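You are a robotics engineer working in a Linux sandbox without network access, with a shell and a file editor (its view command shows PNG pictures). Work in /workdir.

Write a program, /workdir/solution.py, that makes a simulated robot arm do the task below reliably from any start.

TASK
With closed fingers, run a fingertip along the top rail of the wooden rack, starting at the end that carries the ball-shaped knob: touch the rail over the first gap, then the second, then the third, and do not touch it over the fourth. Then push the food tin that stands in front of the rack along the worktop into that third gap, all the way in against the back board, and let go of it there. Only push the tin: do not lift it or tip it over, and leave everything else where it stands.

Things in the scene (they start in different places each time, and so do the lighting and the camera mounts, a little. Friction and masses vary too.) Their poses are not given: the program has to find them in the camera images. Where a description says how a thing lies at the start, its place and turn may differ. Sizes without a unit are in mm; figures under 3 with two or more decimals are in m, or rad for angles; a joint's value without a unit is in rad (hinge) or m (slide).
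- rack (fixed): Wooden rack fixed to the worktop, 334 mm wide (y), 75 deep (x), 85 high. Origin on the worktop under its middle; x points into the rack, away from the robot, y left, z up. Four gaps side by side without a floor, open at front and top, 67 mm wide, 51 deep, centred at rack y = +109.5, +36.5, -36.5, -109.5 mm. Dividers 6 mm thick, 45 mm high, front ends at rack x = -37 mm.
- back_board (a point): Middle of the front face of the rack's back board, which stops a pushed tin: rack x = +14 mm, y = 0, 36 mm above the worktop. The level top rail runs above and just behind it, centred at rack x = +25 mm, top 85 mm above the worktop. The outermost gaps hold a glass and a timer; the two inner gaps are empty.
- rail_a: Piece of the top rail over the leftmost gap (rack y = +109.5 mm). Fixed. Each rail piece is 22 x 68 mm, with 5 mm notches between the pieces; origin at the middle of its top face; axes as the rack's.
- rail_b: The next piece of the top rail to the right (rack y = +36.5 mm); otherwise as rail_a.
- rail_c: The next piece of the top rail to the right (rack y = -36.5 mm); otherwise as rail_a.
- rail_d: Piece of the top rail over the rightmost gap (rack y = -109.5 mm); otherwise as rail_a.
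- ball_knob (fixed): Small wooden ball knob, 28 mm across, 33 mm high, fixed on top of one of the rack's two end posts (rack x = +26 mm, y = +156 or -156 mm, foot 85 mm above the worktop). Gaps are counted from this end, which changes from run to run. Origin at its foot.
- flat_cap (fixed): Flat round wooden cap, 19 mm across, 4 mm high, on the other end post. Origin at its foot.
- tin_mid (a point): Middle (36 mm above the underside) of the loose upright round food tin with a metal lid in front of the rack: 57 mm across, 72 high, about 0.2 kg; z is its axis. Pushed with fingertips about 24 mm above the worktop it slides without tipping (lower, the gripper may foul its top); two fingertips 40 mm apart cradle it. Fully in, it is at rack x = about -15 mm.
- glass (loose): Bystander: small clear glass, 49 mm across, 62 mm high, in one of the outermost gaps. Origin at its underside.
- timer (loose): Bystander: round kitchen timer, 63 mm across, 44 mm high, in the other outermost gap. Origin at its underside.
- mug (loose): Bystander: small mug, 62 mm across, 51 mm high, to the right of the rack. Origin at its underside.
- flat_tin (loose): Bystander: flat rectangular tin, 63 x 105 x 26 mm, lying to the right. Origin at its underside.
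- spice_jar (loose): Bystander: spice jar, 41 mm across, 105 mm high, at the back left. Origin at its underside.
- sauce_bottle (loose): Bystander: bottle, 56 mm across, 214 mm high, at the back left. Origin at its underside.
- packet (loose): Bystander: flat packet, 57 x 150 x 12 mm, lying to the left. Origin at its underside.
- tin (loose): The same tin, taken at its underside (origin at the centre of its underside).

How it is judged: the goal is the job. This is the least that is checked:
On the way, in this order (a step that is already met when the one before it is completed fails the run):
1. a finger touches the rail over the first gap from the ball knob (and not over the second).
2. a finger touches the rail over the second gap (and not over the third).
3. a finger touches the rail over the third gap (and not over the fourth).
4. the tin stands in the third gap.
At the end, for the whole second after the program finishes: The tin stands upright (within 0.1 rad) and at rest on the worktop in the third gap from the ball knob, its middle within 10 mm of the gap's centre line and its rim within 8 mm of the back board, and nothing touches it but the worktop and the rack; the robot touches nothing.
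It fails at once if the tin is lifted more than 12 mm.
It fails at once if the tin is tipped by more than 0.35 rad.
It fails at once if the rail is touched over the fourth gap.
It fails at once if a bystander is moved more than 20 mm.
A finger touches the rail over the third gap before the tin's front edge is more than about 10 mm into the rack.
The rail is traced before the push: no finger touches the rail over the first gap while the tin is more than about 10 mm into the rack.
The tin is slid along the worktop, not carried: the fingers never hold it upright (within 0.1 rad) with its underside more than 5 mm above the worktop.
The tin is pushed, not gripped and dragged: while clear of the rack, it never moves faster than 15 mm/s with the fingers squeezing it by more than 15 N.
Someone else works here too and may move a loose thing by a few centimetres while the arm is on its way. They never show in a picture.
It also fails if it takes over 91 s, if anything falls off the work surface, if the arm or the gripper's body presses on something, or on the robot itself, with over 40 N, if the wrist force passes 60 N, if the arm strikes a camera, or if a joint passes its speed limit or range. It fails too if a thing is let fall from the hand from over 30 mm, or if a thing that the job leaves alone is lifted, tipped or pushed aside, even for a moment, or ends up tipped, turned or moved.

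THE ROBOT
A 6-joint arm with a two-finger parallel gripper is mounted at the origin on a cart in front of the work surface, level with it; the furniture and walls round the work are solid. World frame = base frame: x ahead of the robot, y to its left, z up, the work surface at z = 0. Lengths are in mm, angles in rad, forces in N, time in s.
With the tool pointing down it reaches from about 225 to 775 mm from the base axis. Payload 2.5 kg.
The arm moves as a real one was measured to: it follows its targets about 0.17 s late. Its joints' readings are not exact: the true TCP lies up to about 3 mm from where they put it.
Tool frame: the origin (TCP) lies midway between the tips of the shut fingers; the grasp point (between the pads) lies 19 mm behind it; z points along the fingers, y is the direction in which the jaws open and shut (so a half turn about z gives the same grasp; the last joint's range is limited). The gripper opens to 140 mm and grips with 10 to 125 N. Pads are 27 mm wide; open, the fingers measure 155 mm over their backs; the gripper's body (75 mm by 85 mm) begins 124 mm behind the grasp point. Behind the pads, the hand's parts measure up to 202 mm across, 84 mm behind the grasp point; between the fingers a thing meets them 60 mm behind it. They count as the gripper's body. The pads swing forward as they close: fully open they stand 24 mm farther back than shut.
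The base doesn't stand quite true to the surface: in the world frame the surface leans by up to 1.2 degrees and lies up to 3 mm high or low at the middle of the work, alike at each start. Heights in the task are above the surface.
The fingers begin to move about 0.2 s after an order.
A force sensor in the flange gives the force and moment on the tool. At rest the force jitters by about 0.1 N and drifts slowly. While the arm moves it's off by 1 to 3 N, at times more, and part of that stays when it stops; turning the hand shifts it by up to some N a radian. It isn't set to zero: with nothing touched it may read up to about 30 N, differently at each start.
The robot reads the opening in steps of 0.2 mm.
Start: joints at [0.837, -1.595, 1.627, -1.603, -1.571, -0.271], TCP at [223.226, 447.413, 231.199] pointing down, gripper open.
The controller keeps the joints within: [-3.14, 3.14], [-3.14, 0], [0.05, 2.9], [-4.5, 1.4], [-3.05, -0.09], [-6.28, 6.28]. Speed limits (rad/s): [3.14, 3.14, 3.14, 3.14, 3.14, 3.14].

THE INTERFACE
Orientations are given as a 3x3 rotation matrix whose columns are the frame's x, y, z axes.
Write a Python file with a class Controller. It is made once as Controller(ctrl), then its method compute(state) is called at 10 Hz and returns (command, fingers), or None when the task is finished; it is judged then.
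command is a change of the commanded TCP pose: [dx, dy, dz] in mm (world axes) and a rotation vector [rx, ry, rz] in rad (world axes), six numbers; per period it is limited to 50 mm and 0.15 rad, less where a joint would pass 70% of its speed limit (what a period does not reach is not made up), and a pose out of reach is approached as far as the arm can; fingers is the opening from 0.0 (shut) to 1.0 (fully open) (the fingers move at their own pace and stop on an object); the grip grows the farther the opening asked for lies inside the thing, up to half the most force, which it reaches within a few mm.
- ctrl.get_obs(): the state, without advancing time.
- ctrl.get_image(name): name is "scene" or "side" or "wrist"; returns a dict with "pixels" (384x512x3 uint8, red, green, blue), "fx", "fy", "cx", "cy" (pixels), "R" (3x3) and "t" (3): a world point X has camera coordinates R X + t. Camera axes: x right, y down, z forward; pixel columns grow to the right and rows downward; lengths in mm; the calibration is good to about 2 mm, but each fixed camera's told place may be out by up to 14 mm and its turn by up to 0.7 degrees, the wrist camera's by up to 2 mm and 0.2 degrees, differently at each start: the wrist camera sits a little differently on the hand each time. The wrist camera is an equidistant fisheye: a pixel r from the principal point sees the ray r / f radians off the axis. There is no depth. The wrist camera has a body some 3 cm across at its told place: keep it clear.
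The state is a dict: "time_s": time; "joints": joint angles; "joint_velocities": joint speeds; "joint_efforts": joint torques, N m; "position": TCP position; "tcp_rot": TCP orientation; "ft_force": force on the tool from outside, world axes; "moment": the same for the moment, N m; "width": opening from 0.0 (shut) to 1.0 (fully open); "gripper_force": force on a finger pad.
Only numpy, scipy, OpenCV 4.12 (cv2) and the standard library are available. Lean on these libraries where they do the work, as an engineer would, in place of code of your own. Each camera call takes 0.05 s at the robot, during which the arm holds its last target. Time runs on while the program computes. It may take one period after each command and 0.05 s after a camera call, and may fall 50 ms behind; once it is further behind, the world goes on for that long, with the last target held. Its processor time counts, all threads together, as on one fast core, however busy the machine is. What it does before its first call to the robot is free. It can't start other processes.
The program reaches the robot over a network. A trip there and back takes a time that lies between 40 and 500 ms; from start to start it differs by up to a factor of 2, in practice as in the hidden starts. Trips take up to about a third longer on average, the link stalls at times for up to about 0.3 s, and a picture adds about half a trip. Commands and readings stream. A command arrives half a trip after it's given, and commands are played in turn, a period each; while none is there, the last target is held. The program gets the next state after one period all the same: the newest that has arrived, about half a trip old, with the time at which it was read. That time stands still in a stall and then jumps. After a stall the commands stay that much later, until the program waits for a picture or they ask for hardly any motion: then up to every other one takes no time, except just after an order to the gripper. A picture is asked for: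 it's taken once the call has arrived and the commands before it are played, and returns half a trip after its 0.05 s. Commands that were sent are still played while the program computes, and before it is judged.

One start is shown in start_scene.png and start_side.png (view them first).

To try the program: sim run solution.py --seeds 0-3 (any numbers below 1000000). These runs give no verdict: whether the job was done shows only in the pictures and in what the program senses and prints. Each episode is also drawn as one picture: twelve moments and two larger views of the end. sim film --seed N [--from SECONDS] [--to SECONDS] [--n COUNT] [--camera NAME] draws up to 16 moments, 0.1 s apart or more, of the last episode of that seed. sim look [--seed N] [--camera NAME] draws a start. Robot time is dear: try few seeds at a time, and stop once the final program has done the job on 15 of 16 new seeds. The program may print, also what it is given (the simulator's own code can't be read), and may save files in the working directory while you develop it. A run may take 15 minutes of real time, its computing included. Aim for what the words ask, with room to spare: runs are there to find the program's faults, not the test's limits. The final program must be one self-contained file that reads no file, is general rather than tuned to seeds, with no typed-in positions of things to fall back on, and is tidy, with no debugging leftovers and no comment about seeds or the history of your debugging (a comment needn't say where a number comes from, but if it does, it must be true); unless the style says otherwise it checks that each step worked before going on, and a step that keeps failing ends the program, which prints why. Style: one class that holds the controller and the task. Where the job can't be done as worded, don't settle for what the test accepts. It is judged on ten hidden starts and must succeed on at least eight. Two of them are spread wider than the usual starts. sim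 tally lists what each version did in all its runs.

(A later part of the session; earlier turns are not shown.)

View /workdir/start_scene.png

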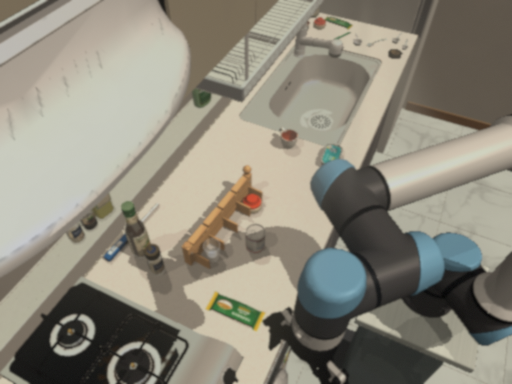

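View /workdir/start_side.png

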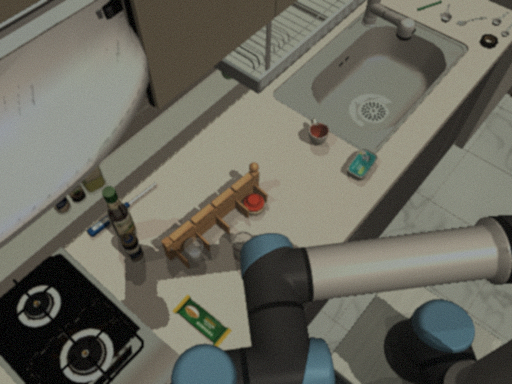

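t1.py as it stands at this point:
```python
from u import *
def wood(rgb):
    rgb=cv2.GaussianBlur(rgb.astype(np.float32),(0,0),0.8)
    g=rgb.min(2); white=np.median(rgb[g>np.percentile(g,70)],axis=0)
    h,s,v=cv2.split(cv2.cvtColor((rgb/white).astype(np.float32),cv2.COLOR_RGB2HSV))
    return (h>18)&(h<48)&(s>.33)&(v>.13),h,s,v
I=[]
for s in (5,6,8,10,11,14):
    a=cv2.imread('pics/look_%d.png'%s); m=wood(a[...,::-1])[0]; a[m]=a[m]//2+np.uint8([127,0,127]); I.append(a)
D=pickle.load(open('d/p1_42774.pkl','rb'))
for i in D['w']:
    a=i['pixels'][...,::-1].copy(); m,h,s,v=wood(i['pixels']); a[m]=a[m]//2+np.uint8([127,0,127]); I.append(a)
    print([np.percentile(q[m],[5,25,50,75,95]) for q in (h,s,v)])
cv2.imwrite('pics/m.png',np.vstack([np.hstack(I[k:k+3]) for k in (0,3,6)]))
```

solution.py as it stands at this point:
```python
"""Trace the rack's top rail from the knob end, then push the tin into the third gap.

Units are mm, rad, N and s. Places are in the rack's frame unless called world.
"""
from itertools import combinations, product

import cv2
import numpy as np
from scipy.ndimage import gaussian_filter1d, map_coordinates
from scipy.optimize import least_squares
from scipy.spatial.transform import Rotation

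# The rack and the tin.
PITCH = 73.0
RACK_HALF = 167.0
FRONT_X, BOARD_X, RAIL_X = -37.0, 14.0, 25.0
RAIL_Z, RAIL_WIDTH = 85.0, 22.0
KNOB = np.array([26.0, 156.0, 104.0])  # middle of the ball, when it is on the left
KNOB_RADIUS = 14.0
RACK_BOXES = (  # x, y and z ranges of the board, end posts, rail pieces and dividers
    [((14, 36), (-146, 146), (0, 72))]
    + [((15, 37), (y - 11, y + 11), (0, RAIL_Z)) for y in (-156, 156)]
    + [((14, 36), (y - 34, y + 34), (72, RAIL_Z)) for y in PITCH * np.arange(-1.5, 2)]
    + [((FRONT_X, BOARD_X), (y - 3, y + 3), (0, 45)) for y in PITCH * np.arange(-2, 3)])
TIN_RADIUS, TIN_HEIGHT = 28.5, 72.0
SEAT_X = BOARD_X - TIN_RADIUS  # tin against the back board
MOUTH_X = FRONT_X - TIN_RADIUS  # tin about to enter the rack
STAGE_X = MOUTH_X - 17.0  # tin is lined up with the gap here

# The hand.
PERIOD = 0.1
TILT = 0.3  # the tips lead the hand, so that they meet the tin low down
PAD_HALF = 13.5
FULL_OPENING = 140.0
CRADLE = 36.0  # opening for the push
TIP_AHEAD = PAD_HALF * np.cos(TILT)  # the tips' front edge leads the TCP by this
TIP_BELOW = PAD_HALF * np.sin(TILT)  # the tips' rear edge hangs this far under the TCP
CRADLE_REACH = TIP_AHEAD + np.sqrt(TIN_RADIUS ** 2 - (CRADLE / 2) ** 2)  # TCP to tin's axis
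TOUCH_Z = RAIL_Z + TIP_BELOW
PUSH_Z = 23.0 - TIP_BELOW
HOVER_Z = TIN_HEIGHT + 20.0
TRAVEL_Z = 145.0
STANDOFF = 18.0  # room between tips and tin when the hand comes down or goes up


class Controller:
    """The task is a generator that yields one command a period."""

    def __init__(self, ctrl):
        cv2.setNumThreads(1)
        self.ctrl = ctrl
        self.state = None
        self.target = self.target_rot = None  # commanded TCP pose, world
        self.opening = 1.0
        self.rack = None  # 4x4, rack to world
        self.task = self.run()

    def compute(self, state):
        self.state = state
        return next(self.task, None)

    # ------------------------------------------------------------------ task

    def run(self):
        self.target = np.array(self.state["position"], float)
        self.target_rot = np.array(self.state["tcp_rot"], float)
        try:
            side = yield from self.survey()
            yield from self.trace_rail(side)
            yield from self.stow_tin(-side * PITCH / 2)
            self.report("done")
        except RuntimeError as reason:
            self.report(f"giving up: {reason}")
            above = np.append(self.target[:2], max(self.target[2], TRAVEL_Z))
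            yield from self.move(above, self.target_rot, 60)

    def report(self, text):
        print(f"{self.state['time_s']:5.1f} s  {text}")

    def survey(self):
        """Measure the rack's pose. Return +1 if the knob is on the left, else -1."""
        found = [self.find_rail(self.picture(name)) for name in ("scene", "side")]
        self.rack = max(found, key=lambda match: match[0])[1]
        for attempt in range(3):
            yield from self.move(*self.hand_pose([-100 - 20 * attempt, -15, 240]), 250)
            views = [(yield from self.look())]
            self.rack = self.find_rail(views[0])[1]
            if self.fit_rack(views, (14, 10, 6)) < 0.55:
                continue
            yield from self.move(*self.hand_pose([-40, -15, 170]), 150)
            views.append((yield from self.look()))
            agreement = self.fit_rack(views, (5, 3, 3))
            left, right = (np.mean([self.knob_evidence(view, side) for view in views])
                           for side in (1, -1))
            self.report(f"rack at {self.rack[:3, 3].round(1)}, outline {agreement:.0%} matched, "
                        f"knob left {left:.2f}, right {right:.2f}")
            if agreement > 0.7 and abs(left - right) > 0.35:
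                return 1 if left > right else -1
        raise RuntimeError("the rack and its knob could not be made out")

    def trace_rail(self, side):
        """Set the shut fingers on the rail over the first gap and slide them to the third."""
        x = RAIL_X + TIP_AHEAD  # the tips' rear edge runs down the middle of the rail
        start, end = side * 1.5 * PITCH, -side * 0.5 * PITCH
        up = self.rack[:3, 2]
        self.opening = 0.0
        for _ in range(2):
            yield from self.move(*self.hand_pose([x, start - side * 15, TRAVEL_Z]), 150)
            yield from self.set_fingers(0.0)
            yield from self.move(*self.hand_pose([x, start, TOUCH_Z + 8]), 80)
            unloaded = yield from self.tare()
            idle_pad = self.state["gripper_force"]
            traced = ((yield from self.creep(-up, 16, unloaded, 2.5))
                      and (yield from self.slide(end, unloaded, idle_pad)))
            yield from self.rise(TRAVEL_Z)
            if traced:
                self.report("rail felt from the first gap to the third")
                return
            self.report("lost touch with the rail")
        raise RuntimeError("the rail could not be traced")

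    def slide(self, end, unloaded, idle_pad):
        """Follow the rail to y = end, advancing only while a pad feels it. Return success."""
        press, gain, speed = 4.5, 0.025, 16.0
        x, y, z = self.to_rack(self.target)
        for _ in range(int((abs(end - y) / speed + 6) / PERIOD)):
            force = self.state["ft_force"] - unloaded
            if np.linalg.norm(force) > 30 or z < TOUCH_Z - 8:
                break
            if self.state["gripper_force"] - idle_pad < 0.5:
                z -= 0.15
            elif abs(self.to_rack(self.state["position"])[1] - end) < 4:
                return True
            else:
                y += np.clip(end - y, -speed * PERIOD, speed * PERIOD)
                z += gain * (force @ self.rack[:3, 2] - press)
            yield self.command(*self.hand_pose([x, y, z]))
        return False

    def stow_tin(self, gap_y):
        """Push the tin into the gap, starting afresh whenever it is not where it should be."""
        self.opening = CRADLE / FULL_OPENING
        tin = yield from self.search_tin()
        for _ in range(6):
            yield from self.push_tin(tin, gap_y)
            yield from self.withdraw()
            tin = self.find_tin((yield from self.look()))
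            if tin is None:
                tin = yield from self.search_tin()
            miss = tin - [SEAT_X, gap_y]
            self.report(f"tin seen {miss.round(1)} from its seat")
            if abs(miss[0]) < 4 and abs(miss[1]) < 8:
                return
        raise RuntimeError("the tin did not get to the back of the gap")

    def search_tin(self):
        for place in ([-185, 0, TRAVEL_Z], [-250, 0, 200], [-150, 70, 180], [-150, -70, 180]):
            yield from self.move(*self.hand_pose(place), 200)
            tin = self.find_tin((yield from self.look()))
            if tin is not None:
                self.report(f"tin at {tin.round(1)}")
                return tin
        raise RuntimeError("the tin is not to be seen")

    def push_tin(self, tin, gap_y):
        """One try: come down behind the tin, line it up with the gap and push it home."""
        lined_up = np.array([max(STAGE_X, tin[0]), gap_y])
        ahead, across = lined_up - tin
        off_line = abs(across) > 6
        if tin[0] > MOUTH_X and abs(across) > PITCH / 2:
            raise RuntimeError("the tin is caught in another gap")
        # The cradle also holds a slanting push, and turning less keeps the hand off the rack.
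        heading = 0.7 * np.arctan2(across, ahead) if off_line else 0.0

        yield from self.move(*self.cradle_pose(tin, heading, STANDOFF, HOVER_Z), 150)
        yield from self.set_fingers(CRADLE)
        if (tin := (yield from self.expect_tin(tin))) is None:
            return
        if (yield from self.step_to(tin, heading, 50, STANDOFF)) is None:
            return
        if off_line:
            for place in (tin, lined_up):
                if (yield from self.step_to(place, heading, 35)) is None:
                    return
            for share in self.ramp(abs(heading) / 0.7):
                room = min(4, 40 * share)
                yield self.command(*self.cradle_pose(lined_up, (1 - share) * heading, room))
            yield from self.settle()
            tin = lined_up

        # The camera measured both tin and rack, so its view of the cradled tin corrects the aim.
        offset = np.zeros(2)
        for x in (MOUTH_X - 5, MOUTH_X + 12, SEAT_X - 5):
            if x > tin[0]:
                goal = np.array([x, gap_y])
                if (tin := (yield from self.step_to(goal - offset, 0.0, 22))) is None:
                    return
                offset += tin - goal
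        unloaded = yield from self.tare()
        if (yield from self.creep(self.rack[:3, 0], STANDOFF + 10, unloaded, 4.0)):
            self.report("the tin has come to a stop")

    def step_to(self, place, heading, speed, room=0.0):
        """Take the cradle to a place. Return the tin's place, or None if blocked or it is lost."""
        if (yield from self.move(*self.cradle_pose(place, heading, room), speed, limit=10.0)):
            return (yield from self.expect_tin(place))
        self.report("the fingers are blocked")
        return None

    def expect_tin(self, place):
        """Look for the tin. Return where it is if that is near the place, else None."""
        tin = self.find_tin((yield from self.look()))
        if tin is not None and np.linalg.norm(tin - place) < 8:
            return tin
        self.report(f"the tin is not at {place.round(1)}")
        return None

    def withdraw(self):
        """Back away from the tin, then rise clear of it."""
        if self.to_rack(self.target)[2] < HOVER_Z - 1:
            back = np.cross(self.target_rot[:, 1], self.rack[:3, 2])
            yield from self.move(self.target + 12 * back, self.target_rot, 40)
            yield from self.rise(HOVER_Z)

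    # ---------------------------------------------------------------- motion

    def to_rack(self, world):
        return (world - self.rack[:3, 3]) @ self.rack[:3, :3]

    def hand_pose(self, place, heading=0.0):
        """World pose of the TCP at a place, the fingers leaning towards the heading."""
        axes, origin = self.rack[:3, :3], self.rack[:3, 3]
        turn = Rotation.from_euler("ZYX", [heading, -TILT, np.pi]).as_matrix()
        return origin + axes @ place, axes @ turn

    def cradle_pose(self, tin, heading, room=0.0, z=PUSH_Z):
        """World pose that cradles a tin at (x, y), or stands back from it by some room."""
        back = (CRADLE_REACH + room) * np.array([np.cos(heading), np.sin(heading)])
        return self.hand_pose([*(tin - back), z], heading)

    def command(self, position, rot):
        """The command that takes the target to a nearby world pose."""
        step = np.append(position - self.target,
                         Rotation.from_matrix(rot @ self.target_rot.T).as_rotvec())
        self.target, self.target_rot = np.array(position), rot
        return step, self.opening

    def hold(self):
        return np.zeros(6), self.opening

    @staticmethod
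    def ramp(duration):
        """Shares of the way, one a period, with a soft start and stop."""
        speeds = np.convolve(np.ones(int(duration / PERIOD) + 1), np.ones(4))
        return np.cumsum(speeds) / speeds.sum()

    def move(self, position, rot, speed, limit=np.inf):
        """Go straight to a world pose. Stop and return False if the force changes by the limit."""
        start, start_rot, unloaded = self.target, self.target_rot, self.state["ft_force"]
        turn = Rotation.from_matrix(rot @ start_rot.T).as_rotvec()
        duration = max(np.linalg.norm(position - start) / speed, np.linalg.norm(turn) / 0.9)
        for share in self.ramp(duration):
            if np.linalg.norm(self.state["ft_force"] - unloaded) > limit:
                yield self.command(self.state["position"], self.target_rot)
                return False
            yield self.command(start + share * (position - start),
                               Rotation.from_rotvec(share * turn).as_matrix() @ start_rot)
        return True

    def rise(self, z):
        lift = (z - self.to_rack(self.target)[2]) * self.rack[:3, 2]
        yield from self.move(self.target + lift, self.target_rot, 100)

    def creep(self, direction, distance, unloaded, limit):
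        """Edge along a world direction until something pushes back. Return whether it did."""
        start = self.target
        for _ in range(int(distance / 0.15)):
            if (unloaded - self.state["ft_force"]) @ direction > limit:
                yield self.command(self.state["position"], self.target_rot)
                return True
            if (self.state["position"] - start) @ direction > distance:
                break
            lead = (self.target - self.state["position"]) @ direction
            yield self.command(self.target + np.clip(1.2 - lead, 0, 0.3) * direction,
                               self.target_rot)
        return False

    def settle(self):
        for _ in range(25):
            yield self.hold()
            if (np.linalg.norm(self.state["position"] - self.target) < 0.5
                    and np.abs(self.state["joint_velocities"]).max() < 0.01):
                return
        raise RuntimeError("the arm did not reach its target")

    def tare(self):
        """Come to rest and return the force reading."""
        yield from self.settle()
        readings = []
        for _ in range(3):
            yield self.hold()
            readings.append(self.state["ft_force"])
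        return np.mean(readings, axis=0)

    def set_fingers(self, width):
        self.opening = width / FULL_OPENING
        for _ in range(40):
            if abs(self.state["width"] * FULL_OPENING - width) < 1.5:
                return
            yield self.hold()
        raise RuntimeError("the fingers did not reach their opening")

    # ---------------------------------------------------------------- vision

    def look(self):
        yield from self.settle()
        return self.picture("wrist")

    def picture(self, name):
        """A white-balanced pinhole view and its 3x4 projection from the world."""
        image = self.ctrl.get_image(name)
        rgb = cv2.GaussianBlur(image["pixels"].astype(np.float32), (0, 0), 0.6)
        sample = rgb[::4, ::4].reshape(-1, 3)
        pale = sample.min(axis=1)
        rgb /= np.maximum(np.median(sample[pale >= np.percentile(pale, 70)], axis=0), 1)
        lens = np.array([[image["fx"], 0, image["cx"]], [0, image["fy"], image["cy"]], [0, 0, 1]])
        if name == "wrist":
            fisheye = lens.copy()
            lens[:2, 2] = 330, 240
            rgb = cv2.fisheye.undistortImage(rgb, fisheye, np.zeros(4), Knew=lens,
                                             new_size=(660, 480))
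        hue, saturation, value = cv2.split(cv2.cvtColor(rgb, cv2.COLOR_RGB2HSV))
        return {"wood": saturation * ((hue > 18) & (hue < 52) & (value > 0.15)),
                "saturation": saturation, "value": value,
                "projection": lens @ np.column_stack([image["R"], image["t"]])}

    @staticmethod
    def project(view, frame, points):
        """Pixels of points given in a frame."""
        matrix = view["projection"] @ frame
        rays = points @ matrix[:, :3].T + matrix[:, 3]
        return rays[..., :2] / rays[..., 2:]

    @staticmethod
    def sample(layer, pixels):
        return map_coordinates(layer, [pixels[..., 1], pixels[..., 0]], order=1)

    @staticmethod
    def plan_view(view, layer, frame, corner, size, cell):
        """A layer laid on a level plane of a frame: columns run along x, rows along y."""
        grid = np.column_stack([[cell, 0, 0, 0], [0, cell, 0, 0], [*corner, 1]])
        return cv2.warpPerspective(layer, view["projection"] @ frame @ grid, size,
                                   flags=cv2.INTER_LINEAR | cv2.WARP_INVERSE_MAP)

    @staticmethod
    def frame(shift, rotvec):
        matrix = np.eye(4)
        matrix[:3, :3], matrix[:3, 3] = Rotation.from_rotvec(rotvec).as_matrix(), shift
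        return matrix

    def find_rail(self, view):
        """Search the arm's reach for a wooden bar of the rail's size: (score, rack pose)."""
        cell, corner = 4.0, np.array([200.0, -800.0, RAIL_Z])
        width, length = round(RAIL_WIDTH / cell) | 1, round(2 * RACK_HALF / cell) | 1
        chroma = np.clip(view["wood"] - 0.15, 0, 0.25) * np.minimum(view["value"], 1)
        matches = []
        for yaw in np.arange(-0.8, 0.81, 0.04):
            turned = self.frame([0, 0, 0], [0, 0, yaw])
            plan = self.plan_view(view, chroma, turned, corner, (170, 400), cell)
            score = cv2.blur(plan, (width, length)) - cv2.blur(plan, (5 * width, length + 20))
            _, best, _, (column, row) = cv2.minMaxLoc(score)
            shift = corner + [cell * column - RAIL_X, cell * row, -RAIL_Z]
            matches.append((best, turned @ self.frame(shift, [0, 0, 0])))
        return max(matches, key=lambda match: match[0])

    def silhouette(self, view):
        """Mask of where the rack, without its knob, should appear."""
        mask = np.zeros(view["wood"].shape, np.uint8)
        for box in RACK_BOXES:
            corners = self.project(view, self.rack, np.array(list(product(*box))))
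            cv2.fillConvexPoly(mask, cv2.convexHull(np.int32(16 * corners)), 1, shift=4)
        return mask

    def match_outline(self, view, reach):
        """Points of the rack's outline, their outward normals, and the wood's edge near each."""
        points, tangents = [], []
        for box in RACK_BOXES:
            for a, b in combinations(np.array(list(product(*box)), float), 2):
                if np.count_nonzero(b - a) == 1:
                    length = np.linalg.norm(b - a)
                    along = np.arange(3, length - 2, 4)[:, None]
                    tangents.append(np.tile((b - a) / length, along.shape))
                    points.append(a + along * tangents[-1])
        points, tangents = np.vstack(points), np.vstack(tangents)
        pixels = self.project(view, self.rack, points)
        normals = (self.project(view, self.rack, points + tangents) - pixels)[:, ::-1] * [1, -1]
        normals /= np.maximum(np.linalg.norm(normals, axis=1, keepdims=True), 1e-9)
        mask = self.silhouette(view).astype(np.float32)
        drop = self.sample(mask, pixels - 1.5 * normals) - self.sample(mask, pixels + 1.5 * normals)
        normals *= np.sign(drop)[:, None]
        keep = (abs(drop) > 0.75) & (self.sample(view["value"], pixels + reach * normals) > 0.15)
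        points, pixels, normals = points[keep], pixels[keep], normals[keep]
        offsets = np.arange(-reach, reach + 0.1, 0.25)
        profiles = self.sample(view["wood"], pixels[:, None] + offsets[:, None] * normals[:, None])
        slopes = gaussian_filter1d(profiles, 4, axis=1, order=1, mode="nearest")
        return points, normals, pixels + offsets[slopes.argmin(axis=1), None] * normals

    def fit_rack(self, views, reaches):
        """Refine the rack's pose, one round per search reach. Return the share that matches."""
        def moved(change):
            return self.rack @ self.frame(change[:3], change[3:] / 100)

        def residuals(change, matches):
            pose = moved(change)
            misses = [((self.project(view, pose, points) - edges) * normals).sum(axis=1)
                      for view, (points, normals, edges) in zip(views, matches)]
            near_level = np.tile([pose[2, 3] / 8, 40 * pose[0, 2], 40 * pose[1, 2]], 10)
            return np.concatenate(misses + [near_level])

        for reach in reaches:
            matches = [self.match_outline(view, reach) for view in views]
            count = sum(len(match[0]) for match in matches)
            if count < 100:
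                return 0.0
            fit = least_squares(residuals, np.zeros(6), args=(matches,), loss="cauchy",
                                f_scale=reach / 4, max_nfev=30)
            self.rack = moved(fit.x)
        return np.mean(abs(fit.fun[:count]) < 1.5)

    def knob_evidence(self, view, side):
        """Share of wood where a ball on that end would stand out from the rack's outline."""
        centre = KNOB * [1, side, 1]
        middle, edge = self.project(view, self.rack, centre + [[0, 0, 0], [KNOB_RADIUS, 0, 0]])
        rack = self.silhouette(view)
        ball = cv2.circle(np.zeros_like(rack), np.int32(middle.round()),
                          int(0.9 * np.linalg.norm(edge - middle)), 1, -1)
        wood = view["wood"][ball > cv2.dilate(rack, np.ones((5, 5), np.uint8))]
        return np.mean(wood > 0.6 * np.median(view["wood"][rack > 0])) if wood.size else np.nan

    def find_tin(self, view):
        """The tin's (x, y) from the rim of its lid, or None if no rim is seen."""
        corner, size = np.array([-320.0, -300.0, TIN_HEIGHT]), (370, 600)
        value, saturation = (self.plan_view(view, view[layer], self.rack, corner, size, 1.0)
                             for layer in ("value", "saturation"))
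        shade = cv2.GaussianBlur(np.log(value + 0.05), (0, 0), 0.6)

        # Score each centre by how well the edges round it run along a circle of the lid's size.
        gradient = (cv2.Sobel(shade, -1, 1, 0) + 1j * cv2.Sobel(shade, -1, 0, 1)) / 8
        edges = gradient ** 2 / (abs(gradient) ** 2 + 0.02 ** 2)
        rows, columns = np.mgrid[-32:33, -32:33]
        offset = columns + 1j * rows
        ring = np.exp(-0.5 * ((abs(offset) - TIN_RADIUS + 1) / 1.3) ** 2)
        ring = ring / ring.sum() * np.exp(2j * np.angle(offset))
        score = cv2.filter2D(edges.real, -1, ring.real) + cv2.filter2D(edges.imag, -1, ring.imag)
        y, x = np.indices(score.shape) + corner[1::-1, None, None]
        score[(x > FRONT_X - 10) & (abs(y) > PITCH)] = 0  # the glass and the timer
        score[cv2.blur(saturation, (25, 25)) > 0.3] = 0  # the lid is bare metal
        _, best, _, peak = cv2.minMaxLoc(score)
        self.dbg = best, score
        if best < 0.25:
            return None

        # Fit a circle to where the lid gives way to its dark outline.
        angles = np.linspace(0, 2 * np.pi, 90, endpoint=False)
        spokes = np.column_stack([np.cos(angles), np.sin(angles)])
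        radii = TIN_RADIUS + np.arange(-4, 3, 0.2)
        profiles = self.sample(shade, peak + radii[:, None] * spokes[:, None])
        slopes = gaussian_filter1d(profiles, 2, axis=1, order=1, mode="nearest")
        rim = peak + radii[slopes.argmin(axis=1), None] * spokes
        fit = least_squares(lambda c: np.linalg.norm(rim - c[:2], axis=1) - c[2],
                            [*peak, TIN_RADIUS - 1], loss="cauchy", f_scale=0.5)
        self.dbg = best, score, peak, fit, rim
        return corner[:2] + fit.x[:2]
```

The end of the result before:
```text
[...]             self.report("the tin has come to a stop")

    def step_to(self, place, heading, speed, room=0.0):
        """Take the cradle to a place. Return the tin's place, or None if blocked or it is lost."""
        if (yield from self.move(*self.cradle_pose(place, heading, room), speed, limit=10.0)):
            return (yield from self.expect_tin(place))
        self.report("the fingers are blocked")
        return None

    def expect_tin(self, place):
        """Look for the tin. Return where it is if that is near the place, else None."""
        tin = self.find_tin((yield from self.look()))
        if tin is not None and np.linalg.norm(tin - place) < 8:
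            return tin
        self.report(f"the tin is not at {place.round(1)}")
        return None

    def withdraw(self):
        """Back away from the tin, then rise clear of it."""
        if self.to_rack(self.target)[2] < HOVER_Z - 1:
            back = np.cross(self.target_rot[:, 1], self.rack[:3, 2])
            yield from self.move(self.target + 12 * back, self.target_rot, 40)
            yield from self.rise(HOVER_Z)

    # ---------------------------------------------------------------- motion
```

```bash
cd /workdir; python3 - <<'E'
s=open('solution.py').read()
def rep(a,b):
    global s
    assert s.count(a)==1,a
    s=s.replace(a,b)
a=s.index("        # Score each centre by how well")
s=s[:a]+'''        # Score each centre by how closely the edges round it follow a circle of the lid's size.
        # Even harmonics of the edge direction ignore which side of an edge is the darker one.
        gradient = (cv2.Sobel(shade, -1, 1, 0) + 1j * cv2.Sobel(shade, -1, 0, 1)) / 8
        strength = abs(gradient) ** 2 / (abs(gradient) ** 2 + 0.02 ** 2)
        direction = gradient / (abs(gradient) + 1e-9)
        rows, columns = np.mgrid[-32:33, -32:33]
        ring = np.exp(-0.5 * ((np.hypot(rows, columns) - TIN_RADIUS + 0.5) / 1.3) ** 2)
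        harmonics = (2, 4, 6, 8)
        ring /= ring.sum() * len(harmonics)
        score = np.zeros_like(shade)
        for n in harmonics:
            edges, kernel = strength * direction ** n, ring * np.exp(1j * n * np.arctan2(rows, columns))
            score += cv2.filter2D(edges.real, -1, kernel.real)
            score += cv2.filter2D(edges.imag, -1, kernel.imag)

        y, x = np.indices(score.shape) + corner[1::-1, None, None]
        score[(x > FRONT_X - 10) & (abs(y) > PITCH)] = 0  # the glass and the timer
        score[cv2.blur(saturation, (25, 25)) > 0.3] = 0  # the lid is bare metal
        peak = np.unravel_index(score.argmax(), score.shape)
        if score[peak] < 0.29:
            return None
        near = np.hypot(x - x[peak], y - y[peak]) < 8
        weights = np.maximum(score[near] - 0.85 * score[peak], 0)
        return np.average([x[near], y[near]], axis=1, weights=weights)
'''
rep('''            edges, kernel = strength * direction ** n, ring * np.exp(1j * n * np.arctan2(rows, columns))
''','''            edges = strength * direction ** n
            kernel = ring * np.exp(1j * n * np.arctan2(rows, columns))
''')
rep('''        for place in ([-185, 0, TRAVEL_Z], [-250, 0, 200], [-150, 70, 180], [-150, -70, 180]):
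            yield from self.move(*self.hand_pose(place), 200)
''','''        """Look down on the worktop in front of the rack until the tin is seen."""
        for place in ([-165, 0, TRAVEL_Z], [-200, 80, 220], [-200, -80, 220], [-100, 0, 180]):
            yield from self.move(*self.hand_pose(place, tilt=0.0), 180)
''')
rep("def hand_pose(self, place, heading=0.0):","def hand_pose(self, place, heading=0.0, tilt=TILT):")
rep("[heading, -TILT, np.pi]","[heading, -tilt, np.pi]")
rep("np.linalg.norm(turn) / 0.9","np.linalg.norm(turn) / TURN_SPEED")
rep("abs(heading) / 0.7","abs(heading) / TURN_SPEED")
rep("PERIOD = 0.1\n","PERIOD = 0.1\nTURN_SPEED = 0.7\n")
rep('''        if (yield from self.step_to(tin, heading, 50, STANDOFF)) is None:
''','''        # Pass the lid's height slowly, in case the tin has just been moved under the tips.
        past_lid = self.cradle_pose(tin, heading, STANDOFF, TIN_HEIGHT - 8)
        if not (yield from self.move(*past_lid, 14, limit=6.0)):
            return
        if (yield from self.step_to(tin, heading, 50, STANDOFF)) is None:
''')
a=s.index("    def settle");b=s.index("    def tare")
s=s[:a]+'''    def settle(self):
        """Wait until the arm rests on its target, making up for any command that was cut short."""
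        goal, goal_rot = self.target, self.target_rot
        for period in range(45):
            yield self.hold()
            if (np.linalg.norm(self.state["position"] - goal) < 0.5
                    and np.abs(self.state["tcp_rot"] - goal_rot).max() < 0.01
                    and np.abs(self.state["joint_velocities"]).max() < 0.01):
                return
            if period == 22:
                self.adopt_pose()
                yield from self.move(goal, goal_rot, 20, limit=10.0)
        raise RuntimeError("the arm did not reach its target")

    def adopt_pose(self):
        """Take the resting arm's pose as the commanded one."""
        self.target = np.array(self.state["position"], float)
        self.target_rot = np.array(self.state["tcp_rot"], float)

'''+s[b:]
rep('''    def run(self):
        self.target = np.array(self.state["position"], float)
        self.target_rot = np.array(self.state["tcp_rot"], float)
''','''    def run(self):
        self.adopt_pose()
''')
rep("for _ in range(6):","for _ in range(5):")
open('solution.py','w').write(s)
E
cat > fault.txt <<'E'


Dbg=Controller
class Controller(Dbg):
    """Fault injection: a stale tin position, then a miss once down, then a miss mid-push."""
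    n=0
    def search_tin(s):
        t=yield from Dbg.search_tin(s)
        return t+[-20,25] if s.n==0 else t
    def expect_tin(s,p):
        s.n+=1
        return (yield from Dbg.expect_tin(s,p+(30 if s.n in (3,9) else 0)))
E
cat solution.py dbg.txt fault.txt > dev.py; sim run dev.py --seeds 6; cat solution.py dbg.txt > dev.py; sim run dev.py --seeds 0-2 | grep -v '^  *fit'
```

```text
seed 6: ran (68.33 s, 1.71 s of it while the program computed)
  peaks (forces smoothed over 0.04 s; joint_speed as a share of its limit): {'wrist_N': 8.73, 'joint_speed': 0.26}
  printed:
          fit 0.91 [557.  -66.6   3.1] [-2.86 -0.84 -0.31]
          tin 3.4417 [-112.7  -62.6] tcp [-96.7  -9.  238.3]
          fit 0.91 [556.4 -66.    3.7] [-2.8  -0.63 -0.18]
          tin 5.1583 [-113.4  -62.6] tcp [-40.1 -15.1 169.3]
      5.2 s  rack at [556.4 -66.    3.7], outline 91% matched, knob left 0.99, right 0.00
     22.9 s  rail felt from the first gap to the third
          tin 24.9 [-112.   -64.1] tcp [-165.   -0.  145.]
     24.9 s  tin at [-112.   -64.1]
          tin 26.5083 [-113.2  -64.2] tcp [-185.   -39.1   92. ]
     26.5 s  the tin is not at [-132.   -39.1]
          tin 26.8917 [-113.2  -64.2] tcp [-185.   -39.1   92. ]
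     26.9 s  tin seen [-98.7 -27.7] from its seat
          tin 28.7917 [-113.   -63.7] tcp [-159.3  -90.3   92. ]
          tin 33.0833 [-112.9  -63.4] tcp [-159.2  -89.8   19. ]
     33.1 s  the tin is not at [-83.  -33.7]
          tin 35.5583 [-113.   -63.8] tcp [-169.6  -95.7   92. ]
     35.6 s  tin seen [-98.5 -27.3] from its seat
          tin 36.6417 [-113.   -63.7] tcp [-159.2  -89.8   92. ]
          tin 40.9417 [-112.9  -63.4] tcp [-159.2  -89.6   19. ]
          tin 42.4083 [-112.1  -63.1] tcp [-143.5  -80.8   19. ]
          tin 44.575 [-82.  -37.2] tcp [-113.   -53.6   19. ]
          tin 47.8417 [-70.2 -36.8] tcp [-105.5  -36.5   19. ]
          tin 49.525 [-53.9 -36.3] tcp [-88.8 -36.2  19. ]
     49.5 s  the tin is not at [-23.8  -6.2]
          tin 52.0833 [-53.6 -36.8] tcp [-100.8  -36.2   92. ]
     52.1 s  tin seen [-39.1  -0.3] from its seat
          tin 53.15 [-53.6 -36.9] tcp [-106.6  -36.8   92. ]
          tin 57.4083 [-53.6 -36.4] tcp [-106.6  -36.9   19. ]
          tin 59.175 [-53.6 -36.2] tcp [-88.5 -36.5  19. ]
          tin 61.65 [-18.1 -36.6] tcp [-54.4 -36.8  19. ]
     64.4 s  the tin has come to a stop
          tin 66.7083 [-13.5 -36.9] tcp [-61.7 -36.8  92. ]
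     66.7 s  tin seen [ 1.  -0.4] from its seat
     66.7 s  done
    d/r_21399.pkl
seed 6 drawn, picture: /workdir/pics/film_12_6.png
1 run
seed 0: ran (43.47 s, 0.92 s of it while the program computed)
  peaks (forces smoothed over 0.04 s; joint_speed as a share of its limit): {'wrist_N': 8.96, 'joint_speed': 0.32}
  printed:
          tin 2.8667 [-112.7   33.6] tcp [-119.3   -7.5  242. ]
          tin 4.7 [-113.2   34.6] tcp [-40.2 -14.9 169.2]
      4.7 s  rack at [602.3  45.6   1.5], outline 93% matched, knob left 0.00, right 0.98
     21.8 s  rail felt from the first gap to the third
          tin 23.65 [-112.   33.] tcp [-165.   -0.  145.]
     23.6 s  tin at [-112.   33.]
          tin 25.175 [-113.    33.3] tcp [-165.   33.   92.]
          tin 29.4083 [-113.3   33.1] tcp [-166.    33.3   19. ]
          tin 33.0417 [-70.8  35.9] tcp [-105.5   36.5   19. ]
          tin 34.6583 [-53.6  36.9] tcp [-88.1  37.1  19. ]
          tin 37.1 [-19.1  37.1] tcp [-54.1  36.7  19. ]
     39.8 s  the tin has come to a stop
          tin 41.875 [-14.8  37.1] tcp [-61.7  36.7  92. ]
     41.9 s  tin seen [-0.3  0.6] from its seat
     41.9 s  done
    d/r_69519.pkl
seed 1: ran (48.48 s, 1.06 s of it while the program computed)
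  peaks (forces smoothed over 0.04 s; joint_speed as a share of its limit): {'wrist_N': 8.76, 'joint_speed': 0.3}
  printed:
          tin 3.325 [-110.5   -2.7] tcp [-111.   -17.4  239.9]
          tin 5.175 [-110.2   -2.8] tcp [-40.5 -15.3 169.8]
      5.2 s  rack at [559.5  -1.3   1.2], outline 92% matched, knob left 0.00, right 1.00
     22.0 s  rail felt from the first gap to the third
          tin 23.875 [-110.1   -3.6] tcp [-165.    0.  145.]
     23.9 s  tin at [-110.1   -3.6]
          tin 26.0333 [-111.6   -4.1] tcp [-151.4  -36.9   92. ]
          tin 30.2917 [-111.4   -3.9] tcp [-152.9  -37.3   19. ]
          tin 31.7917 [-111.3   -3.5] tcp [-138.9  -26.1   19. ]
          tin 34.1583 [-83.3  37.2] tcp [-109.8   14.6   19. ]
          tin 37.6167 [-70.7  38.3] tcp [-105.5   36.5   19. ]
          tin 39.275 [-53.7  36.4] tcp [-88.3  34.7  19. ]
          tin 41.75 [-19.   36.9] tcp [-54.2  34.8  19. ]
     44.7 s  the tin has come to a stop
          tin 46.8833 [-14.7  36.8] tcp [-61.3  34.9  92. ]
     46.9 s  tin seen [-0.2  0.3] from its seat
     46.9 s  done
    d/r_50324.pkl
seed 2: ran (46.75 s, 0.98 s of it while the program computed)
  peaks (forces smoothed over 0.04 s; joint_speed as a share of its limit): {'wrist_N': 10.93, 'joint_speed': 0.32}
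  printed:
          tin 2.8417 [-106.3   78.1] tcp [-91.5  -0.5 240.4]
          tin 4.4167 None tcp [-40.  -14.7 169.6]
      4.4 s  rack at [547.6  42.1   1.8], outline 92% matched, knob left 0.00, right 0.99
     21.2 s  rail felt from the first gap to the third
          tin 23.15 [-106.2   77.2] tcp [-165.   -0.  145.]
     23.1 s  tin at [-106.2   77.2]
          tin 25.3583 [-108.1   78.2] tcp [-145.7  112.5   92. ]
          tin 29.6 [-108.4   78.4] tcp [-147.5  113.6   19. ]
          tin 31.025 [-107.8   78.1] tcp [-134.1  101.6   19. ]
          tin 33.25 [-83.1  36.6] tcp [-108.6   59.8   19. ]
          tin 36.6833 [-70.9  34.9] tcp [-105.5   36.5   19. ]
          tin 38.325 [-53.7  36.9] tcp [-88.1  38.1  19. ]
          tin 40.6417 [-19.4  37. ] tcp [-54.   37.7  19. ]
     43.0 s  the tin has come to a stop
          tin 45.2417 [-15.4  37.3] tcp [-62.   37.8  92. ]
     45.2 s  tin seen [-0.9  0.8] from its seat
     45.2 s  done
    d/r_73364.pkl
seed 0 drawn, picture: /workdir/pics/film_15_0.png
seed 1 drawn, picture: /workdir/pics/film_15_1.png
seed 2 drawn, picture: /workdir/pics/film_15_2.png
3 run
```

```bash
cd /workdir; grep -n "dbg\|seed" solution.py; awk 'length>100' solution.py; sed -n 1,135p solution.py; sim run solution.py --seeds 100-107
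```

```text
"""Trace the rack's top rail from the knob end, then push the tin into the third gap.

Units are mm, rad, N and s. Places are in the rack's frame unless called world.
"""
from itertools import combinations, product

import cv2
import numpy as np
from scipy.ndimage import gaussian_filter1d, map_coordinates
from scipy.optimize import least_squares
from scipy.spatial.transform import Rotation

# The rack and the tin.
PITCH = 73.0
RACK_HALF = 167.0
FRONT_X, BOARD_X, RAIL_X = -37.0, 14.0, 25.0
RAIL_Z, RAIL_WIDTH = 85.0, 22.0
KNOB = np.array([26.0, 156.0, 104.0])  # middle of the ball, when it is on the left
KNOB_RADIUS = 14.0
RACK_BOXES = (  # x, y and z ranges of the board, end posts, rail pieces and dividers
    [((14, 36), (-146, 146), (0, 72))]
    + [((15, 37), (y - 11, y + 11), (0, RAIL_Z)) for y in (-156, 156)]
    + [((14, 36), (y - 34, y + 34), (72, RAIL_Z)) for y in PITCH * np.arange(-1.5, 2)]
    + [((FRONT_X, BOARD_X), (y - 3, y + 3), (0, 45)) for y in PITCH * np.arange(-2, 3)])
TIN_RADIUS, TIN_HEIGHT = 28.5, 72.0
SEAT_X = BOARD_X - TIN_RADIUS  # tin against the back board
MOUTH_X = FRONT_X - TIN_RADIUS  # tin about to enter the rack
STAGE_X = MOUTH_X - 17.0  # tin is lined up with the gap here

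# The hand.
PERIOD = 0.1
TURN_SPEED = 0.7
TILT = 0.3  # the tips lead the hand, so that they meet the tin low down
PAD_HALF = 13.5
FULL_OPENING = 140.0
CRADLE = 36.0  # opening for the push
TIP_AHEAD = PAD_HALF * np.cos(TILT)  # the tips' front edge leads the TCP by this
TIP_BELOW = PAD_HALF * np.sin(TILT)  # the tips' rear edge hangs this far under the TCP
CRADLE_REACH = TIP_AHEAD + np.sqrt(TIN_RADIUS ** 2 - (CRADLE / 2) ** 2)  # TCP to tin's axis
TOUCH_Z = RAIL_Z + TIP_BELOW
PUSH_Z = 23.0 - TIP_BELOW
HOVER_Z = TIN_HEIGHT + 20.0
TRAVEL_Z = 145.0
STANDOFF = 18.0  # room between tips and tin when the hand comes down or goes up


class Controller:
    """The task is a generator that yields one command a period."""

    def __init__(self, ctrl):
        cv2.setNumThreads(1)
        self.ctrl = ctrl
        self.state = None
        self.target = self.target_rot = None  # commanded TCP pose, world
        self.opening = 1.0
        self.rack = None  # 4x4, rack to world
        self.task = self.run()

    def compute(self, state):
        self.state = state
        return next(self.task, None)

    # ------------------------------------------------------------------ task

    def run(self):
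        self.adopt_pose()
        try:
            side = yield from self.survey()
            yield from self.trace_rail(side)
            yield from self.stow_tin(-side * PITCH / 2)
            self.report("done")
        except RuntimeError as reason:
            self.report(f"giving up: {reason}")
            above = np.append(self.target[:2], max(self.target[2], TRAVEL_Z))
            yield from self.move(above, self.target_rot, 60)

    def report(self, text):
        print(f"{self.state['time_s']:5.1f} s  {text}")

    def survey(self):
        """Measure the rack's pose. Return +1 if the knob is on the left, else -1."""
        found = [self.find_rail(self.picture(name)) for name in ("scene", "side")]
        self.rack = max(found, key=lambda match: match[0])[1]
        for attempt in range(3):
            yield from self.move(*self.hand_pose([-100 - 20 * attempt, -15, 240]), 250)
            views = [(yield from self.look())]
            self.rack = self.find_rail(views[0])[1]
            if self.fit_rack(views, (14, 10, 6)) < 0.55:
                continue
            yield from self.move(*self.hand_pose([-40, -15, 170]), 150)
            views.append((yield from self.look()))
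            agreement = self.fit_rack(views, (5, 3, 3))
            left, right = (np.mean([self.knob_evidence(view, side) for view in views])
                           for side in (1, -1))
            self.report(f"rack at {self.rack[:3, 3].round(1)}, outline {agreement:.0%} matched, "
                        f"knob left {left:.2f}, right {right:.2f}")
            if agreement > 0.7 and abs(left - right) > 0.35:
                return 1 if left > right else -1
        raise RuntimeError("the rack and its knob could not be made out")

    def trace_rail(self, side):
        """Set the shut fingers on the rail over the first gap and slide them to the third."""
        x = RAIL_X + TIP_AHEAD  # the tips' rear edge runs down the middle of the rail
        start, end = side * 1.5 * PITCH, -side * 0.5 * PITCH
        up = self.rack[:3, 2]
        self.opening = 0.0
        for _ in range(2):
            yield from self.move(*self.hand_pose([x, start - side * 15, TRAVEL_Z]), 150)
            yield from self.set_fingers(0.0)
            yield from self.move(*self.hand_pose([x, start, TOUCH_Z + 8]), 80)
            unloaded = yield from self.tare()
            idle_pad = self.state["gripper_force"]
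            traced = ((yield from self.creep(-up, 16, unloaded, 2.5))
                      and (yield from self.slide(end, unloaded, idle_pad)))
            yield from self.rise(TRAVEL_Z)
            if traced:
                self.report("rail felt from the first gap to the third")
                return
            self.report("lost touch with the rail")
        raise RuntimeError("the rail could not be traced")

    def slide(self, end, unloaded, idle_pad):
        """Follow the rail to y = end, advancing only while a pad feels it. Return success."""
        press, gain, speed = 4.5, 0.025, 16.0
        x, y, z = self.to_rack(self.target)
        for _ in range(int((abs(end - y) / speed + 6) / PERIOD)):
            force = self.state["ft_force"] - unloaded
            if np.linalg.norm(force) > 30 or z < TOUCH_Z - 8:
                break
            if self.state["gripper_force"] - idle_pad < 0.5:
                z -= 0.15
            elif abs(self.to_rack(self.state["position"])[1] - end) < 4:
                return True
            else:
                y += np.clip(end - y, -speed * PERIOD, speed * PERIOD)
seed 100: ran (45.98 s, 0.74 s of it while the program computed)
  peaks (forces smoothed over 0.04 s; joint_speed as a share of its limit): {'wrist_N': 8.97, 'joint_speed': 0.3}
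  printed:
      4.4 s  rack at [537.4  91.2   1.9], outline 91% matched, knob left 0.99, right 0.00
     21.4 s  rail felt from the first gap to the third
     23.3 s  tin at [-97.4 -21.2]
     42.2 s  the tin has come to a stop
     44.4 s  tin seen [0.2 0.4] from its seat
     44.4 s  done
seed 101: ran (50.27 s, 0.73 s of it while the program computed)
  peaks (forces smoothed over 0.04 s; joint_speed as a share of its limit): {'wrist_N': 8.64, 'joint_speed': 0.32}
  printed:
      4.5 s  rack at [572.2  22.9   1.7], outline 89% matched, knob left 0.00, right 0.99
     21.5 s  rail felt from the first gap to the third
     23.4 s  tin at [-108.3  -90.8]
     46.6 s  the tin has come to a stop
     48.7 s  tin seen [0.5 0.3] from its seat
     48.7 s  done
seed 102: ran (46.3 s, 0.68 s of it while the program computed)
  peaks (forces smoothed over 0.04 s; joint_speed as a share of its limit): {'wrist_N': 12.02, 'joint_speed': 0.28}
  printed:
      4.6 s  rack at [527.5  59.7   1.5], outline 94% matched, knob left 0.00, right 0.99
     21.5 s  rail felt from the first gap to the third
     23.5 s  tin at [-113.    20.8]
     42.5 s  the tin has come to a stop
     44.7 s  tin seen [-0.9  0.6] from its seat
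     44.7 s  done
seed 103: ran (50.61 s, 0.78 s of it while the program computed)
  peaks (forces smoothed over 0.04 s; joint_speed as a share of its limit): {'wrist_N': 9.29, 'joint_speed': 0.31}
  printed:
      5.5 s  rack at [ 538.1 -148.3    1.6], outline 92% matched, knob left 0.86, right 0.00
     21.8 s  rail felt from the first gap to the third
     23.7 s  tin at [-114.4   68.5]
     46.8 s  the tin has come to a stop
     49.0 s  tin seen [-1.   0.4] from its seat
     49.0 s  done
seed 104: ran (48.42 s, 0.78 s of it while the program computed)
  peaks (forces smoothed over 0.04 s; joint_speed as a share of its limit): {'wrist_N': 8.0, 'joint_speed': 0.3}
  printed:
      4.4 s  rack at [577.8  69.5   1.9], outline 92% matched, knob left 1.00, right 0.00
     21.5 s  rail felt from the first gap to the third
     23.4 s  tin at [-110.3   39.3]
     44.7 s  the tin has come to a stop
     46.9 s  tin seen [-0.   0.8] from its seat
     46.9 s  done
seed 105: ran (47.41 s, 0.82 s of it while the program computed)
  peaks (forces smoothed over 0.04 s; joint_speed as a share of its limit): {'wrist_N': 10.92, 'joint_speed': 0.3}
  printed:
      4.6 s  rack at [583.7 129.6   1.4], outline 91% matched, knob left 0.00, right 1.00
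     21.7 s  rail felt from the first gap to the third
     23.7 s  tin at [-104.3   59.7]
     43.6 s  the tin has come to a stop
     45.8 s  tin seen [-0.3  0.2] from its seat
     45.8 s  done
seed 106: ran (46.72 s, 0.86 s of it while the program computed)
  peaks (forces smoothed over 0.04 s; joint_speed as a share of its limit): {'wrist_N': 8.16, 'joint_speed': 0.29}
  printed:
      4.9 s  rack at [553.3 -77.7   3.1], outline 93% matched, knob left 1.00, right 0.00
     22.0 s  rail felt from the first gap to the third
     23.9 s  tin at [-108.7  -15.6]
     43.1 s  the tin has come to a stop
     45.2 s  tin seen [0.1 0.3] from its seat
     45.2 s  done
seed 107: ran (47.35 s, 0.78 s of it while the program computed)
  peaks (forces smoothed over 0.04 s; joint_speed as a share of its limit): {'wrist_N': 9.19, 'joint_speed': 0.28}
  printed:
      4.9 s  rack at [567.8 -51.3   1.2], outline 89% matched, knob left 0.00, right 0.99
     21.5 s  rail felt from the first gap to the third
     23.4 s  tin at [-99.6   4.1]
     43.7 s  the tin has come to a stop
     45.8 s  tin seen [0.  0.7] from its seat
     45.8 s  done
seed 100 drawn, picture: /workdir/pics/film_23_100.png
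seed 101 drawn, picture: /workdir/pics/film_23_101.png
seed 102 drawn, picture: /workdir/pics/film_23_102.png
seed 103 drawn, picture: /workdir/pics/film_23_103.png
seed 104 drawn, picture: /workdir/pics/film_23_104.png
seed 105 drawn, picture: /workdir/pics/film_23_105.png
seed 106 drawn, picture: /workdir/pics/film_23_106.png
seed 107 drawn, picture: /workdir/pics/film_23_107.png
8 run
```

```bash
cd /workdir; sim run solution.py --seeds 108-115 | grep -v drawn; sim tally; python3 -c "
import cv2,numpy as np,glob
I=[]
for s in range(100,116):
    a=cv2.imread(glob.glob('pics/film_*_%d.png'%s)[0])[770:980,50:570].copy();cv2.putText(a,str(s),(5,20),0,.7,(255,0,0),2);I.append(a)
cv2.imwrite('pics/m.png',np.vstack([np.hstack(I[k:k+4]) for k in range(0,16,4)]))"
```

View /workdir/pics/m.png

```text
seed 108: ran (49.95 s, 0.81 s of it while the program computed)
  peaks (forces smoothed over 0.04 s; joint_speed as a share of its limit): {'wrist_N': 9.87, 'joint_speed': 0.32}
  printed:
      4.9 s  rack at [533.4 -46.3   1.4], outline 91% matched, knob left 0.00, right 0.98
     21.4 s  rail felt from the first gap to the third
     23.3 s  tin at [-104.6  -80.8]
     46.2 s  the tin has come to a stop
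     48.4 s  tin seen [-0.7  0.6] from its seat
     48.4 s  done
seed 109: ran (48.98 s, 0.74 s of it while the program computed)
  peaks (forces smoothed over 0.04 s; joint_speed as a share of its limit): {'wrist_N': 8.8, 'joint_speed': 0.29}
  printed:
      4.5 s  rack at [558.1 100.9   2.4], outline 90% matched, knob left 0.99, right 0.00
     22.0 s  rail felt from the first gap to the third
     23.9 s  tin at [-113.    29.2]
     45.3 s  the tin has come to a stop
     47.4 s  tin seen [0.5 0.6] from its seat
     47.4 s  done
seed 110: ran (47.07 s, 0.77 s of it while the program computed)
  peaks (forces smoothed over 0.04 s; joint_speed as a share of its limit): {'wrist_N': 7.63, 'joint_speed': 0.27}
  printed:
      4.4 s  rack at [585.5  84.6   1.7], outline 91% matched, knob left 0.98, right 0.00
     21.4 s  rail felt from the first gap to the third
     23.4 s  tin at [-100.6   -8.2]
     43.3 s  the tin has come to a stop
     45.5 s  tin seen [-0.1  0.4] from its seat
     45.5 s  done
seed 111: ran (49.95 s, 0.74 s of it while the program computed)
  peaks (forces smoothed over 0.04 s; joint_speed as a share of its limit): {'wrist_N': 8.78, 'joint_speed': 0.32}
  printed:
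      4.9 s  rack at [560.8 -83.3   2.1], outline 93% matched, knob left 1.00, right 0.00
     21.6 s  rail felt from the first gap to the third
     23.6 s  tin at [-105.5   73.3]
     46.3 s  the tin has come to a stop
     48.4 s  tin seen [-0.5  0.9] from its seat
     48.4 s  done
seed 112: ran (47.24 s, 0.76 s of it while the program computed)
  peaks (forces smoothed over 0.04 s; joint_speed as a share of its limit): {'wrist_N': 8.97, 'joint_speed': 0.35}
  printed:
      4.7 s  rack at [573.1  26.9   2.8], outline 92% matched, knob left 0.98, right 0.00
     22.2 s  rail felt from the first gap to the third
     24.1 s  tin at [-108.6  -55.7]
     43.5 s  the tin has come to a stop
     45.7 s  tin seen [-0.3  0.6] from its seat
     45.7 s  done
seed 113: ran (50.25 s, 0.78 s of it while the program computed)
  peaks (forces smoothed over 0.04 s; joint_speed as a share of its limit): {'wrist_N': 8.74, 'joint_speed': 0.36}
  printed:
      5.2 s  rack at [577.4 -62.    2.7], outline 88% matched, knob left 0.00, right 0.99
     22.7 s  rail felt from the first gap to the third
     24.7 s  tin at [-111.3   96. ]
     46.3 s  the tin has come to a stop
     48.6 s  tin seen [-0.7  0.4] from its seat
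     48.6 s  done
seed 114: ran (14.17 s, 0.05 s of it while the program computed)
  peaks (forces smoothed over 0.04 s; joint_speed as a share of its limit): {'wrist_N': 0.89, 'joint_speed': 0.34}
  printed:
      5.3 s  rack at [ 565.7 -117.8   -3.8], outline 68% matched, knob left 0.04, right 0.02
      8.7 s  rack at [ 567.7 -116.7   -8.5], outline 66% matched, knob left 0.27, right 0.11
     12.2 s  rack at [ 567.1 -116.9   -7.4], outline 66% matched, knob left 0.23, right 0.12
     12.2 s  giving up: the rack and its knob could not be made out
seed 115: ran (47.75 s, 0.78 s of it while the program computed)
  peaks (forces smoothed over 0.04 s; joint_speed as a share of its limit): {'wrist_N': 11.29, 'joint_speed': 0.33}
  printed:
      5.0 s  rack at [ 5.561e+02 -1.200e+00  3.000e-01], outline 87% matched, knob left 0.00, right 0.99
     21.5 s  rail felt from the first gap to the third
     23.4 s  tin at [-108.2   78.3]
     43.9 s  the tin has come to a stop
     46.1 s  tin seen [0.3 0.6] from its seat
     46.1 s  done
8 run
version 1, p0.py: 1 runs, on seeds 0; peak wrist force 0 N, highest fall 0 mm, largest shift of a thing to be left alone 0 mm
version 2, p1.py: 4 runs, on seeds 10-11,14-15; peak wrist force 1 N, highest fall 0 mm, largest shift of a thing to be left alone 0 mm
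version 3, dev.py: 1 runs, on seeds 10; peak wrist force 11 N, highest fall 0 mm, largest shift of a thing to be left alone 0 mm
version 4, dev.py: 5 runs, on seeds 11-15; peak wrist force 13 N, highest fall 0 mm, largest shift of a thing to be left alone 0 mm
version 5, dev.py: 1 runs, on seeds 6; peak wrist force 9 N, highest fall 0 mm, largest shift of a thing to be left alone 0 mm
version 6, dev.py: 3 runs, on seeds 0-2; peak wrist force 11 N, highest fall 0 mm, largest shift of a thing to be left alone 0 mm
version 7, solution.py as it stands: 16 runs, on seeds 100-115; peak wrist force 12 N, highest fall 0 mm, largest shift of a thing to be left alone 0 mm
```

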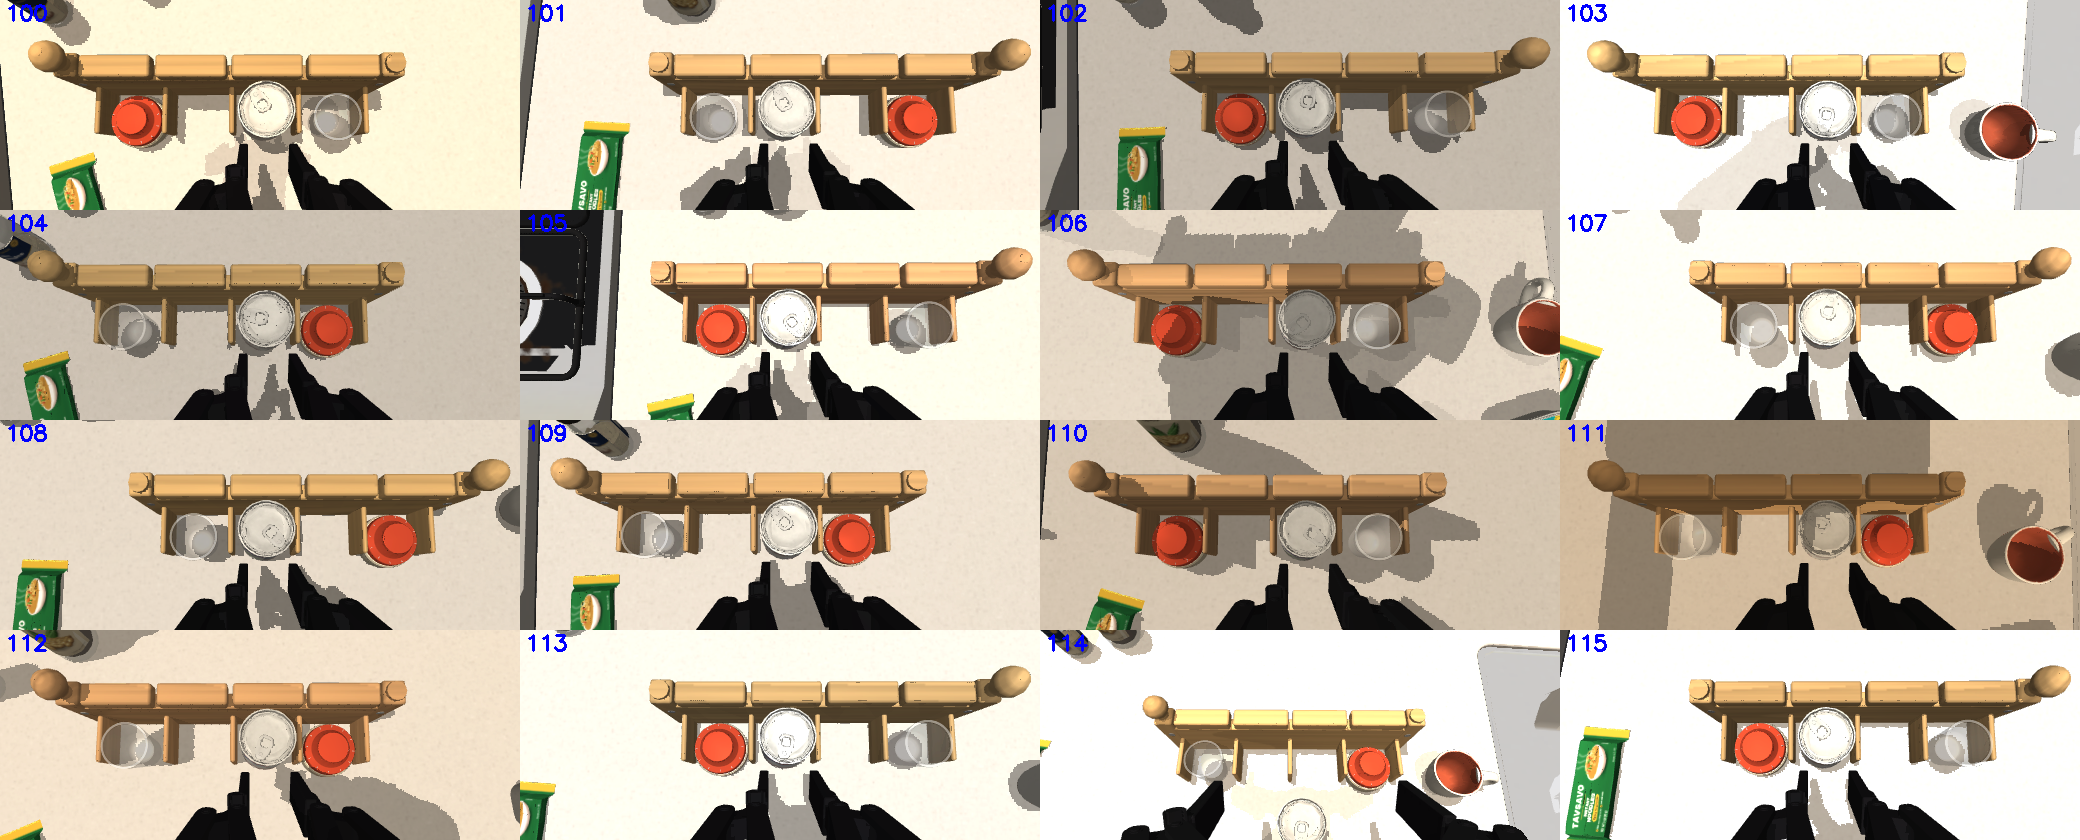

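```bash
cd /workdir; python3 -c "
import cv2,numpy as np,glob
for s,(r0,r1,c0,c1) in {114:(82,92,140,360),103:(58,70,85,370),100:(58,70,85,370)}.items():
    a=cv2.imread(glob.glob('pics/film_*_%d.png'%s)[0])[770:980,50:570][r0:r1,c0:c1]
    h=cv2.cvtColor(np.float32(a)/255,cv2.COLOR_BGR2HSV)[...,0]
    print(s,'rail hue',np.median(h).round(1),'share over 52:',(h>52).mean().round(2),'red clipped:',(a[...,2]==255).mean().round(2))"
rm -rf d __pycache__ p0.py p1.py t1.py t2.py t3.py tv.py lg.py u.py dev.py dbg.txt fault.txt; ls; sim tally | tail -1
```

```text
114 rail hue 59.4 share over 52: 0.89 red clipped: 0.95
103 rail hue 40.9 share over 52: 0.01 red clipped: 0.91
100 rail hue 33.4 share over 52: 0.01 red clipped: 0.13
pics
solution.py
start_scene.png
start_side.png
version 7, solution.py as it stands: 16 runs, on seeds 100-115; peak wrist force 12 N, highest fall 0 mm, largest shift of a thing to be left alone 0 mm
```

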